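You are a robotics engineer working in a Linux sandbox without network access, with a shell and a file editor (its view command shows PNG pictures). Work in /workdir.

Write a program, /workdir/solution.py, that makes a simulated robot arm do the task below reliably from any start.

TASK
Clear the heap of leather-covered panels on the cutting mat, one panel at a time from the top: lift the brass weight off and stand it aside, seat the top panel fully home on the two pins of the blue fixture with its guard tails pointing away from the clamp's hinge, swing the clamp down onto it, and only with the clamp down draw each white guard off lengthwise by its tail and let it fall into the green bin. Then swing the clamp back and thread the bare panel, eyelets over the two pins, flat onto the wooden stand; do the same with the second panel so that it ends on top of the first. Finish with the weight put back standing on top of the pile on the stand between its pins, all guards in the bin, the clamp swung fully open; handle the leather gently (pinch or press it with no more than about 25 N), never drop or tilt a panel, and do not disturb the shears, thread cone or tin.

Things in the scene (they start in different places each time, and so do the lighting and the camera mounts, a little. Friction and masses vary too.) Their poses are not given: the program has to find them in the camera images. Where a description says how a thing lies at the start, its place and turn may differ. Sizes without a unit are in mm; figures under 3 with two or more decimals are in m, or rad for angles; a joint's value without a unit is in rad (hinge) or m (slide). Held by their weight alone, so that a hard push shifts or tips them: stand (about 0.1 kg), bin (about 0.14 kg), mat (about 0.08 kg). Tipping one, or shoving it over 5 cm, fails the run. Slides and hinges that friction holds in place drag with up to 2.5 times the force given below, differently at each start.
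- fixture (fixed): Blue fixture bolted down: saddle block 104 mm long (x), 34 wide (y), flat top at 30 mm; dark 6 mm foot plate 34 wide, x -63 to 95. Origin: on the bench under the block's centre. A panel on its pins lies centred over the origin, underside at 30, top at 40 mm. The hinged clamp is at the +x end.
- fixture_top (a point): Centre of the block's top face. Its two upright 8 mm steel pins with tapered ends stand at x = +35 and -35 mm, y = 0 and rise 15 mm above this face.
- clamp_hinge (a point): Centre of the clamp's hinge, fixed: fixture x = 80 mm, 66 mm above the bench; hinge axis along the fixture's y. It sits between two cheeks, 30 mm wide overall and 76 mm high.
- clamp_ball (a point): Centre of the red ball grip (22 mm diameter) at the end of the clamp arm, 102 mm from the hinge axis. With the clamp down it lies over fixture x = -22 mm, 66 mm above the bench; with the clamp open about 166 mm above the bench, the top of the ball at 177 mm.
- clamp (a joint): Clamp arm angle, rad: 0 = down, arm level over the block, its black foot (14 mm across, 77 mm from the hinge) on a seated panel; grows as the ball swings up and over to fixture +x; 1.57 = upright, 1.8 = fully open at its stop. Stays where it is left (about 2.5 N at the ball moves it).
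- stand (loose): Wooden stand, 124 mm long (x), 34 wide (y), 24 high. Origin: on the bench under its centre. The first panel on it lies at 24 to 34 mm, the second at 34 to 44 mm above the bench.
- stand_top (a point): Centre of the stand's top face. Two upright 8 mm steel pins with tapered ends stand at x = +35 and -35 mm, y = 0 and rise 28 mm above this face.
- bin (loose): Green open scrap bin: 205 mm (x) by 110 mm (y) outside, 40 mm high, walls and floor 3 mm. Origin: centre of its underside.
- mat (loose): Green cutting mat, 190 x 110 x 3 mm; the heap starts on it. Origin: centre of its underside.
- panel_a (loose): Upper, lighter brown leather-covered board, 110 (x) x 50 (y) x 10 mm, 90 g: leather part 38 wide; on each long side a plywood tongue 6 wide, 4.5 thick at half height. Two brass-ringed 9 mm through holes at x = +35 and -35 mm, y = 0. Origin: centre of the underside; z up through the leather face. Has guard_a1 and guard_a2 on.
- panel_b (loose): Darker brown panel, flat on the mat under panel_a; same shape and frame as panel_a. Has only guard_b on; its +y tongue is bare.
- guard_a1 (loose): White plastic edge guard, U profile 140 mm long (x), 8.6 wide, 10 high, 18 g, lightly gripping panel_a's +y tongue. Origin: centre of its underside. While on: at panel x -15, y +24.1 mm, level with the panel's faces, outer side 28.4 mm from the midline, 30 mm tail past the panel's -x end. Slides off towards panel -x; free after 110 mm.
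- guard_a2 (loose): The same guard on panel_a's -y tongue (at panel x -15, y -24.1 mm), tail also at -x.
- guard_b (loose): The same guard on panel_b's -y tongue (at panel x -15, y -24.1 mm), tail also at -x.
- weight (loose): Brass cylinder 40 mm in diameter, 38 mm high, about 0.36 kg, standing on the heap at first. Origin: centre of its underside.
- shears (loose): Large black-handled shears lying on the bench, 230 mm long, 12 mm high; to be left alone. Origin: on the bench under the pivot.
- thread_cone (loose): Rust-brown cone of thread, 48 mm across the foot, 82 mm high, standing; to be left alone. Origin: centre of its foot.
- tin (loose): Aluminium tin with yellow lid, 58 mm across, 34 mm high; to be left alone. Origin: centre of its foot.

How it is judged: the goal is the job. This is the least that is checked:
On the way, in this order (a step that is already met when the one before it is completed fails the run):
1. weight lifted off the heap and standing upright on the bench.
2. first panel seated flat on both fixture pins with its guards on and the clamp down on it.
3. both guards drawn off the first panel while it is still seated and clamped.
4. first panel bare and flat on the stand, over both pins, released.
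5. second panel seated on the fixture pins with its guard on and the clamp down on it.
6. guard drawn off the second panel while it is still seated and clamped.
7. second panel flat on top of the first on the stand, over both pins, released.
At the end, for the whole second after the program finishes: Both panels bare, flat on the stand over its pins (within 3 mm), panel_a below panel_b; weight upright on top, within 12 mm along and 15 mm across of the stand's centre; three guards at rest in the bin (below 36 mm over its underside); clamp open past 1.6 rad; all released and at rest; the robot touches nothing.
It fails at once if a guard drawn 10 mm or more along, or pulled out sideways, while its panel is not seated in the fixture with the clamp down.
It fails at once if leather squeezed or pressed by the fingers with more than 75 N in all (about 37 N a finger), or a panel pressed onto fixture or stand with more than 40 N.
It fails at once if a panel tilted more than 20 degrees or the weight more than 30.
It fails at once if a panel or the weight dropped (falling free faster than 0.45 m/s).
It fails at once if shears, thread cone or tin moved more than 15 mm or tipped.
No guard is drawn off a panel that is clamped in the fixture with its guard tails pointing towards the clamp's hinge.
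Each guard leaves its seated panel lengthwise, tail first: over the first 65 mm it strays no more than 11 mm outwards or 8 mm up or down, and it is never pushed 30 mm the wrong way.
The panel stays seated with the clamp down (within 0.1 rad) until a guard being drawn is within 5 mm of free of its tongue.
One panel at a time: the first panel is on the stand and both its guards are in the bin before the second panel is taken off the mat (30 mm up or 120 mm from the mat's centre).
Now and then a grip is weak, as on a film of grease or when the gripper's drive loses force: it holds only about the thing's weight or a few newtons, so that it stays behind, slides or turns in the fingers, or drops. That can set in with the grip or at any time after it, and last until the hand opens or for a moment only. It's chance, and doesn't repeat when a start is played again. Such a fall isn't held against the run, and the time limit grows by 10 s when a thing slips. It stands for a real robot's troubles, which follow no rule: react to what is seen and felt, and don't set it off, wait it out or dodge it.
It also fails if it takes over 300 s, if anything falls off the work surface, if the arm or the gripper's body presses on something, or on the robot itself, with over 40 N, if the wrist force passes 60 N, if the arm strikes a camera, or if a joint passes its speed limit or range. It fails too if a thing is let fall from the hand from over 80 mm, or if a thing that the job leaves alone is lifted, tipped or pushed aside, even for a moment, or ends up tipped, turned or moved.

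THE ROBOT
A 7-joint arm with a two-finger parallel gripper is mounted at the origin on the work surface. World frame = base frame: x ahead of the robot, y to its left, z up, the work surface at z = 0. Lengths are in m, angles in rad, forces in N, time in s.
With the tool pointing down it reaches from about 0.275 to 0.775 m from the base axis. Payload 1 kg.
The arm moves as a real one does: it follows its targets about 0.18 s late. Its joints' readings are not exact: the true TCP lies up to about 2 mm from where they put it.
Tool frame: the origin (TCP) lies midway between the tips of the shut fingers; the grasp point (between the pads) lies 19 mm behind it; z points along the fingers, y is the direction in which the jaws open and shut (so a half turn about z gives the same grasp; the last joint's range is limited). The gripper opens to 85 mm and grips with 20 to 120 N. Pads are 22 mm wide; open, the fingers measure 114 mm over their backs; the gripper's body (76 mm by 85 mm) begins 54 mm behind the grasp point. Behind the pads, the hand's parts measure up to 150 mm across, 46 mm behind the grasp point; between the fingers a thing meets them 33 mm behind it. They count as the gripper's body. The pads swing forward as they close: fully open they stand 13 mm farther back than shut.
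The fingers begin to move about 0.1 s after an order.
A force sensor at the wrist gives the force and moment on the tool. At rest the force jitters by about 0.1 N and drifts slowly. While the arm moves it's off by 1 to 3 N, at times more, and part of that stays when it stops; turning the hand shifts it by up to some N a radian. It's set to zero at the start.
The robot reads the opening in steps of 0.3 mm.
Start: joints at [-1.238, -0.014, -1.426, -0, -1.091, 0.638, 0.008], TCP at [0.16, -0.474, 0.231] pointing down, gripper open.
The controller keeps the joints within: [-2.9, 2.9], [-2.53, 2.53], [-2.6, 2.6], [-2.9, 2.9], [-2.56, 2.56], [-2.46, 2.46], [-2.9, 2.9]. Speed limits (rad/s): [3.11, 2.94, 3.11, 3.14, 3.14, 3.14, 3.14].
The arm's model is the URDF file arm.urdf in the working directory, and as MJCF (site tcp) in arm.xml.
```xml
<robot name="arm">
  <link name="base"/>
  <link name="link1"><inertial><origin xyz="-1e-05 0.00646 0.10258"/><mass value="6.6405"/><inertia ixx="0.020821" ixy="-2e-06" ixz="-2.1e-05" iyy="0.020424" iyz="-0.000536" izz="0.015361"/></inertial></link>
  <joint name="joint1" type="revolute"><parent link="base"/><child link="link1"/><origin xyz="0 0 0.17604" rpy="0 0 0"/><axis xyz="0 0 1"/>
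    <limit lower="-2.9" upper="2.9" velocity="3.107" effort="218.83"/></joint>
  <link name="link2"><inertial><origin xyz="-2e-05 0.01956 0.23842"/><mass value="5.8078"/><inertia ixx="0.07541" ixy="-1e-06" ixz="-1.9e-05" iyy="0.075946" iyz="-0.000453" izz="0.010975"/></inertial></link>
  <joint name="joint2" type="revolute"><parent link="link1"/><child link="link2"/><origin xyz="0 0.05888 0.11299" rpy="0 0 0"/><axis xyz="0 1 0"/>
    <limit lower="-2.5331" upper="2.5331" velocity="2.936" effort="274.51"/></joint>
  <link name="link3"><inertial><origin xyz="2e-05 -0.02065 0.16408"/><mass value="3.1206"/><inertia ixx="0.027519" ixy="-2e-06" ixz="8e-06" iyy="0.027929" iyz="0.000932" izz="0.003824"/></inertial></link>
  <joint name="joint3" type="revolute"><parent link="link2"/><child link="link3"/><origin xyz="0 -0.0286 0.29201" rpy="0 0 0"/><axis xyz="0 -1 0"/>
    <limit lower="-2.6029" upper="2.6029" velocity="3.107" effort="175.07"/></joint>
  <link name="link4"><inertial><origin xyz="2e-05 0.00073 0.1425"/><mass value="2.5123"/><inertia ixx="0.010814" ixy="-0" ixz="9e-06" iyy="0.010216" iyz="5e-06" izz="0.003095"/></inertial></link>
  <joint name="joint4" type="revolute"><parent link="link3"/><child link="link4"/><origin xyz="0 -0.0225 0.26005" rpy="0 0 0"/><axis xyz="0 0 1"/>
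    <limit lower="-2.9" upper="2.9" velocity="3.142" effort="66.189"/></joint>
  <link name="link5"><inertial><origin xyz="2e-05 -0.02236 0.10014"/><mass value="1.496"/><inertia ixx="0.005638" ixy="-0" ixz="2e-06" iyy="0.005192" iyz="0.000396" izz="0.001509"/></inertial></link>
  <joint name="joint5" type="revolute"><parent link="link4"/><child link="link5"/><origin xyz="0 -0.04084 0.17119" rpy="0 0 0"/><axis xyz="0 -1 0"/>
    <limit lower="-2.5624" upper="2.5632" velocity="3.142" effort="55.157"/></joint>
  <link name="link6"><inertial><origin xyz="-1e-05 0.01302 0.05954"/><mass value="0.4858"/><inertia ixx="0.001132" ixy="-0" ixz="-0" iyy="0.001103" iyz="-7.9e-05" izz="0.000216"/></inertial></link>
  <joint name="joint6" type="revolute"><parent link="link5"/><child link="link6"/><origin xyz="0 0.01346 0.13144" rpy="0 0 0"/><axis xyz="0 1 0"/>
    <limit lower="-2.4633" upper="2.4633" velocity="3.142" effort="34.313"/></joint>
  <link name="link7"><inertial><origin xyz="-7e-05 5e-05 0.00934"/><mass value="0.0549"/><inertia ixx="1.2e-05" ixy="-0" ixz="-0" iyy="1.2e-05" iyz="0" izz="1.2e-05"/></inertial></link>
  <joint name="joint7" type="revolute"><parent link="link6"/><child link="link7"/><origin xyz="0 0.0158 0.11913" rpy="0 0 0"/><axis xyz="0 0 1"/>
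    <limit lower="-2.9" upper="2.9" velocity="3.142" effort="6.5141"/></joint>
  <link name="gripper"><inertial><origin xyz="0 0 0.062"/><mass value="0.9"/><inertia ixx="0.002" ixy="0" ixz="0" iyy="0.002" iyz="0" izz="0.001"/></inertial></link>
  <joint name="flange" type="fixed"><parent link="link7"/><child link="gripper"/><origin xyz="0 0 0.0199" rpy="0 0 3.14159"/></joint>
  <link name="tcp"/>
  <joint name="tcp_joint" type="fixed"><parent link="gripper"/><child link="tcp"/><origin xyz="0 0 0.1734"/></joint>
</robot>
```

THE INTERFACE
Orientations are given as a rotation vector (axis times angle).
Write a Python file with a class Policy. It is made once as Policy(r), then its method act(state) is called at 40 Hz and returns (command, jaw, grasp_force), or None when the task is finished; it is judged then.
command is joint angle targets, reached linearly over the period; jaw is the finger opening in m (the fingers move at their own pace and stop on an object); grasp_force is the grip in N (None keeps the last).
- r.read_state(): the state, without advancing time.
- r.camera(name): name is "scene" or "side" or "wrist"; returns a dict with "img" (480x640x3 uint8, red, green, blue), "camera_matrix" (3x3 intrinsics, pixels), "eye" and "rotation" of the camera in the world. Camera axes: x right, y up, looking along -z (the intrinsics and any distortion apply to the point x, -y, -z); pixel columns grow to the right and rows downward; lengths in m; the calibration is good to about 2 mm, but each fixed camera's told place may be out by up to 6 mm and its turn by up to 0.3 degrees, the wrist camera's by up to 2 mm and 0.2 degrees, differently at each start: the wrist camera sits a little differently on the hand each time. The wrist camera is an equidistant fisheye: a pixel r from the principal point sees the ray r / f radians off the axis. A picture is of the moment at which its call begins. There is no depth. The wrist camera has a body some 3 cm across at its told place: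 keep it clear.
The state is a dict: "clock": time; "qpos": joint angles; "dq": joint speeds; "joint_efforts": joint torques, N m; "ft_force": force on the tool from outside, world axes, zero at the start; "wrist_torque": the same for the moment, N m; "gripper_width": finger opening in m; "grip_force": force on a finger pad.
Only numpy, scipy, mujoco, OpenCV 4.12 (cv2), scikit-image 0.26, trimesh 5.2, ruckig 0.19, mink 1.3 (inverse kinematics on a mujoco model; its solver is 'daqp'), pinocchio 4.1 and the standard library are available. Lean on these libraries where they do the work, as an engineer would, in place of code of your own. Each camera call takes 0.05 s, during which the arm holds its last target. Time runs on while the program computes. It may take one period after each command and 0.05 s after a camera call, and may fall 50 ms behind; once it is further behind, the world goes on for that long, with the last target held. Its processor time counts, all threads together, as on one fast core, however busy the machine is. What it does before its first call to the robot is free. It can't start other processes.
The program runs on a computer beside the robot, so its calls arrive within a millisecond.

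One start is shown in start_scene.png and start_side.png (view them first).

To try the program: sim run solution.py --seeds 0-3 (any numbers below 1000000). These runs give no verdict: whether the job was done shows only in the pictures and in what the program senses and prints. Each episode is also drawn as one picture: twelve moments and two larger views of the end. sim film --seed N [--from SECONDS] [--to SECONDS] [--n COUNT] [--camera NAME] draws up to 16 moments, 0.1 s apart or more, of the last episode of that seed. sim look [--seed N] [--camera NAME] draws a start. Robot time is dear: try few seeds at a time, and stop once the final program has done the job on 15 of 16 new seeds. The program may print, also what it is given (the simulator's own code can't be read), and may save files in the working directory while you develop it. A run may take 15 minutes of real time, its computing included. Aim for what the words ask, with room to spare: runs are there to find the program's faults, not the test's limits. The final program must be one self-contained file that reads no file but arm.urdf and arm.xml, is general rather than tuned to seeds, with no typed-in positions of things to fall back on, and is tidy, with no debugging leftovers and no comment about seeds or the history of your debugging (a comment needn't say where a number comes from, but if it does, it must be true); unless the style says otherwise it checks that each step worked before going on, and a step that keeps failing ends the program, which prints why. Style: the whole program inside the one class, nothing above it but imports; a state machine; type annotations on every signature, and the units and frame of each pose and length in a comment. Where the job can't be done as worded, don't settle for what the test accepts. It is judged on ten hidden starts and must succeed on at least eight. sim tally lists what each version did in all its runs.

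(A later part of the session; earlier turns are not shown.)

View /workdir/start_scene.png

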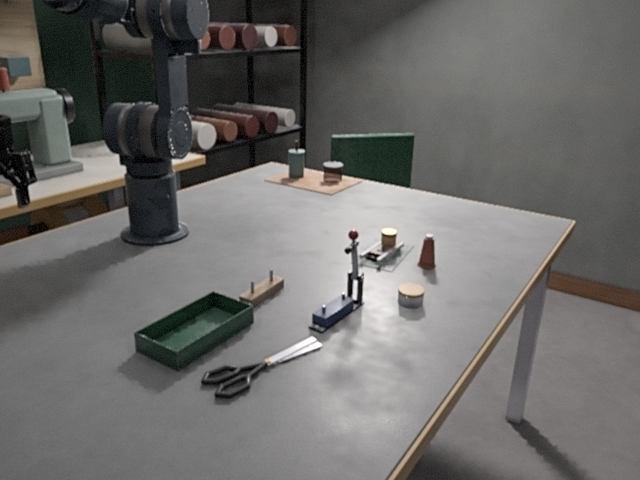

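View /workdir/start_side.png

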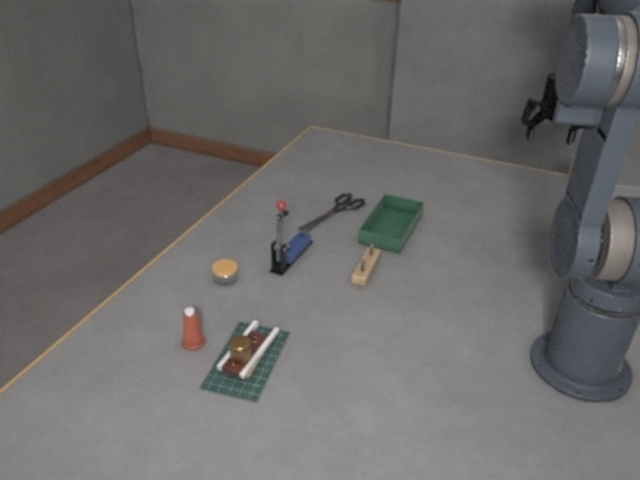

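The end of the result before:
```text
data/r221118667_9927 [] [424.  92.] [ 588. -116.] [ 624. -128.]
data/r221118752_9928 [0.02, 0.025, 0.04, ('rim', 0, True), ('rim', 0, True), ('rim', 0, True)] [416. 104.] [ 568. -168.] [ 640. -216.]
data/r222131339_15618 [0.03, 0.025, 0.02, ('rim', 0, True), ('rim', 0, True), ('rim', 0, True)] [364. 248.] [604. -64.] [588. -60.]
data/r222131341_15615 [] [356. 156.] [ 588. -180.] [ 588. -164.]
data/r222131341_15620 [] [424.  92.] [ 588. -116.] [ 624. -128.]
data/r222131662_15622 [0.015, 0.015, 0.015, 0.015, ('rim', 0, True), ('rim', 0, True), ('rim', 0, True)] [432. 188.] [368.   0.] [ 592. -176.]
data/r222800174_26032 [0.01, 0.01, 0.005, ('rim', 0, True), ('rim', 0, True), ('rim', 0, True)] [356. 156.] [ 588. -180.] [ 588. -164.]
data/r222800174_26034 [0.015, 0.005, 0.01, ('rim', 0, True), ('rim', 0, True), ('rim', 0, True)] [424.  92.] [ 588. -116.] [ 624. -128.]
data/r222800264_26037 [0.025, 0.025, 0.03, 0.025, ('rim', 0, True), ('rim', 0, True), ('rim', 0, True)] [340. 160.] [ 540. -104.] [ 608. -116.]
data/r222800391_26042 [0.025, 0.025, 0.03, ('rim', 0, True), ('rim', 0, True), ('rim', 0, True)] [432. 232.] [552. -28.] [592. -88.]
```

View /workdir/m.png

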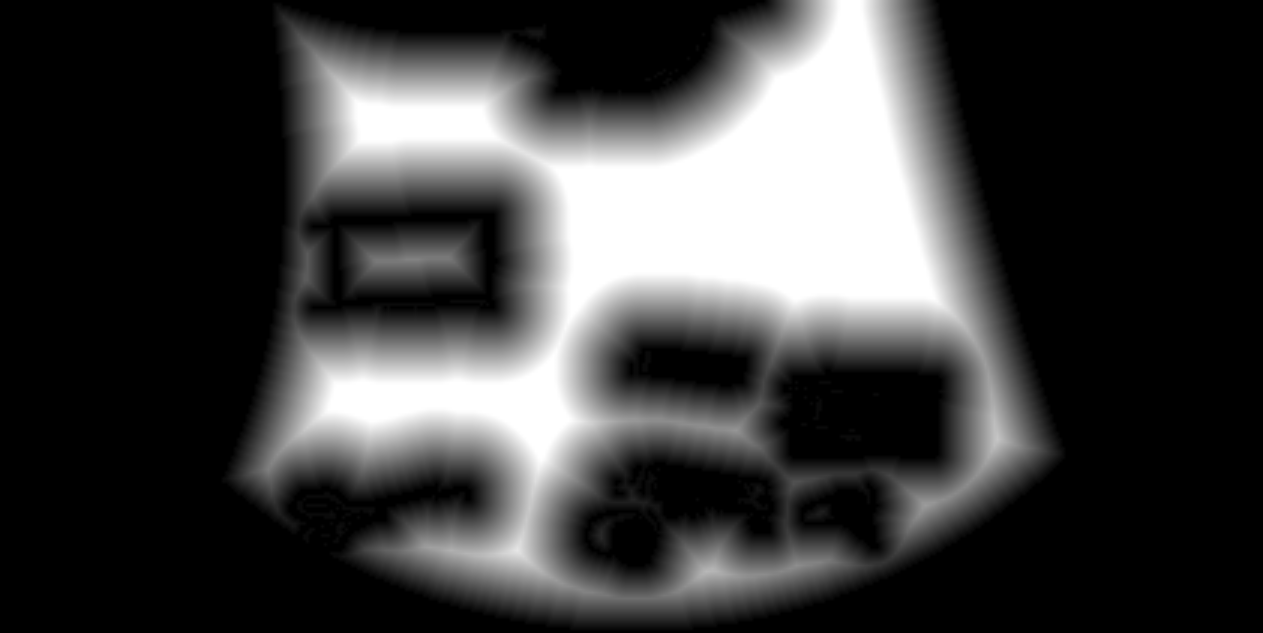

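```bash
cd /workdir; cat > dev/fault.py <<'E'

_Logged = Policy
class Policy(_Logged):
    # FAULTS: (kind, nth grasp of that kind, delay, mode)
    def __init__(s,r):
        super().__init__(r); s.cnt={}; s.ev=None
    def _grasp(s,*a,**k):
        s.ev=None
        yield from super()._grasp(*a,**k)
        w=s.held_width*1e3; kind='guard' if w<13 else 'ball' if w<25 else 'weight' if w<44 else 'bare' if w<50.7 else 'B' if w<54 else 'A'
        s.cnt[kind]=s.cnt.get(kind,0)+1
        for k_,n,dl,mode in FAULTS:
            if k_==kind and n==s.cnt[kind]: s.ev=(s.sensed['clock']+dl,mode,s.held_width); print(f'   inject {mode} {kind} at {s.ev[0]:.1f}')
    def act(s,st):
        st=dict(st); on=s.ev and st['clock']>=s.ev[0] and s.held_width is not None
        if on and s.ev[1]=='weak': st['grip_force']=.7
        if on and s.ev[1]=='drop': st['grip_force']=s.grip
        r=super().act(st)
        if r and on and s.ev[1]=='drop' and st['clock']<s.ev[0]+.3: return r[0],s.ev[2]+.003,r[2]
        return r
E
cat > dev/inj.sh <<'E'
#!/bin/bash
cd /workdir; (cat solution.py dev/wrap.py dev/fault.py; echo "FAULTS=$2") > dev/inj_$1.py; sim run dev/inj_$1.py --seeds $1 > dev/inj_$1.out 2>&1
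E
chmod +x dev/inj.sh
dev/inj.sh 22 "[('weight',1,1.3,'drop'),('ball',2,1.2,'drop'),('guard',1,.9,'drop'),('guard',3,3.0,'drop')]" &
dev/inj.sh 23 "[('A',1,1.5,'drop'),('guard',1,2.3,'weak'),('bare',1,.3,'weak')]" &
dev/inj.sh 24 "[('A',1,1.9,'weak'),('guard',1,1.8,'drop'),('bare',1,2.0,'drop'),('weight',2,1.3,'weak')]" &
dev/inj.sh 25 "[('weight',1,.05,'drop'),('B',1,3.6,'drop'),('guard',1,3.4,'drop'),('weight',3,1.3,'drop')]" &
wait; cat dev/inj_2[2-5].out
```

```text
seed 22: ran (151.0 s, 0.97 s of it while the program computed)
  peaks (forces smoothed over 0.04 s; joint_speed as a share of its limit): {'wrist_N': 27.62, 'joint_speed': 0.63}
  printed:
    data/r223475608_3678
       inject drop weight at 31.7
    32.3 s, WEIGHT_ASIDE: the grip was lost.
       inject drop ball at 60.1
    60.5 s, CLOSE_CLAMP: the grip was lost.
       inject drop guard at 74.4
    74.9 s, DRAW_GUARD: the grip was lost.
    93.9 s, GUARD_TO_BIN: the guard is nowhere to be seen.
    103.1 s, GUARD_TO_BIN: the guard is nowhere to be seen.
    112.2 s, GUARD_TO_BIN: the guard is nowhere to be seen.
    121.4 s, GUARD_TO_BIN: the guard is nowhere to be seen.
    130.6 s, GUARD_TO_BIN: the guard is nowhere to be seen.
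    139.8 s, GUARD_TO_BIN: the guard is nowhere to be seen.
    148.9 s, GUARD_TO_BIN: the guard is nowhere to be seen.
    Giving up: GUARD_TO_BIN keeps failing: the guard is nowhere to be seen.
seed 22 drawn, picture: /workdir/pics/film_18_22.png
1 run
seed 23: ran (190.12 s, 2.17 s of it while the program computed)
  peaks (forces smoothed over 0.04 s; joint_speed as a share of its limit): {'wrist_N': 20.26, 'joint_speed': 0.65}
  printed:
    data/r223475623_3688
       inject drop A at 41.0
    41.6 s, PANEL_TO_FIXTURE: the grip was lost.
       inject weak guard at 70.3
    73.0 s, DRAW_GUARD: the grip has gone weak.
       inject weak bare at 112.1
    113.3 s, PANEL_TO_STAND: the grip has gone weak.
    Job done after 189 s.
seed 23 drawn, picture: /workdir/pics/film_21_23.png
1 run
seed 24: ran (184.47 s, 1.12 s of it while the program computed)
  peaks (forces smoothed over 0.04 s; joint_speed as a share of its limit): {'wrist_N': 24.78, 'joint_speed': 0.66}
  printed:
    data/r223475611_3684
       inject weak A at 40.4
    43.2 s, PANEL_TO_FIXTURE: the grip has gone weak.
       inject drop guard at 68.3
    68.9 s, DRAW_GUARD: the grip was lost.
       inject drop bare at 110.2
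    110.8 s, PANEL_TO_STAND: the grip was lost.
       inject weak weight at 168.0
    171.5 s, WEIGHT_ON_PILE: the grip has gone weak.
    Job done after 183 s.
seed 24 drawn, picture: /workdir/pics/film_20_24.png
1 run
seed 25: ran (170.3 s, 1.15 s of it while the program computed)
  peaks (forces smoothed over 0.04 s; joint_speed as a share of its limit): {'wrist_N': 39.4, 'joint_speed': 0.67}
  printed:
    data/r223475611_3682
       inject drop weight at 31.3
       inject drop guard at 60.1
    60.7 s, DRAW_GUARD: the grip was lost.
       inject drop B at 104.7
    105.2 s, PANEL_TO_FIXTURE: the grip was lost.
    144.5 s, PANEL_TO_STAND: the grip has gone weak.
    Job done after 169 s.
seed 25 drawn, picture: /workdir/pics/film_19_25.png
1 run
```

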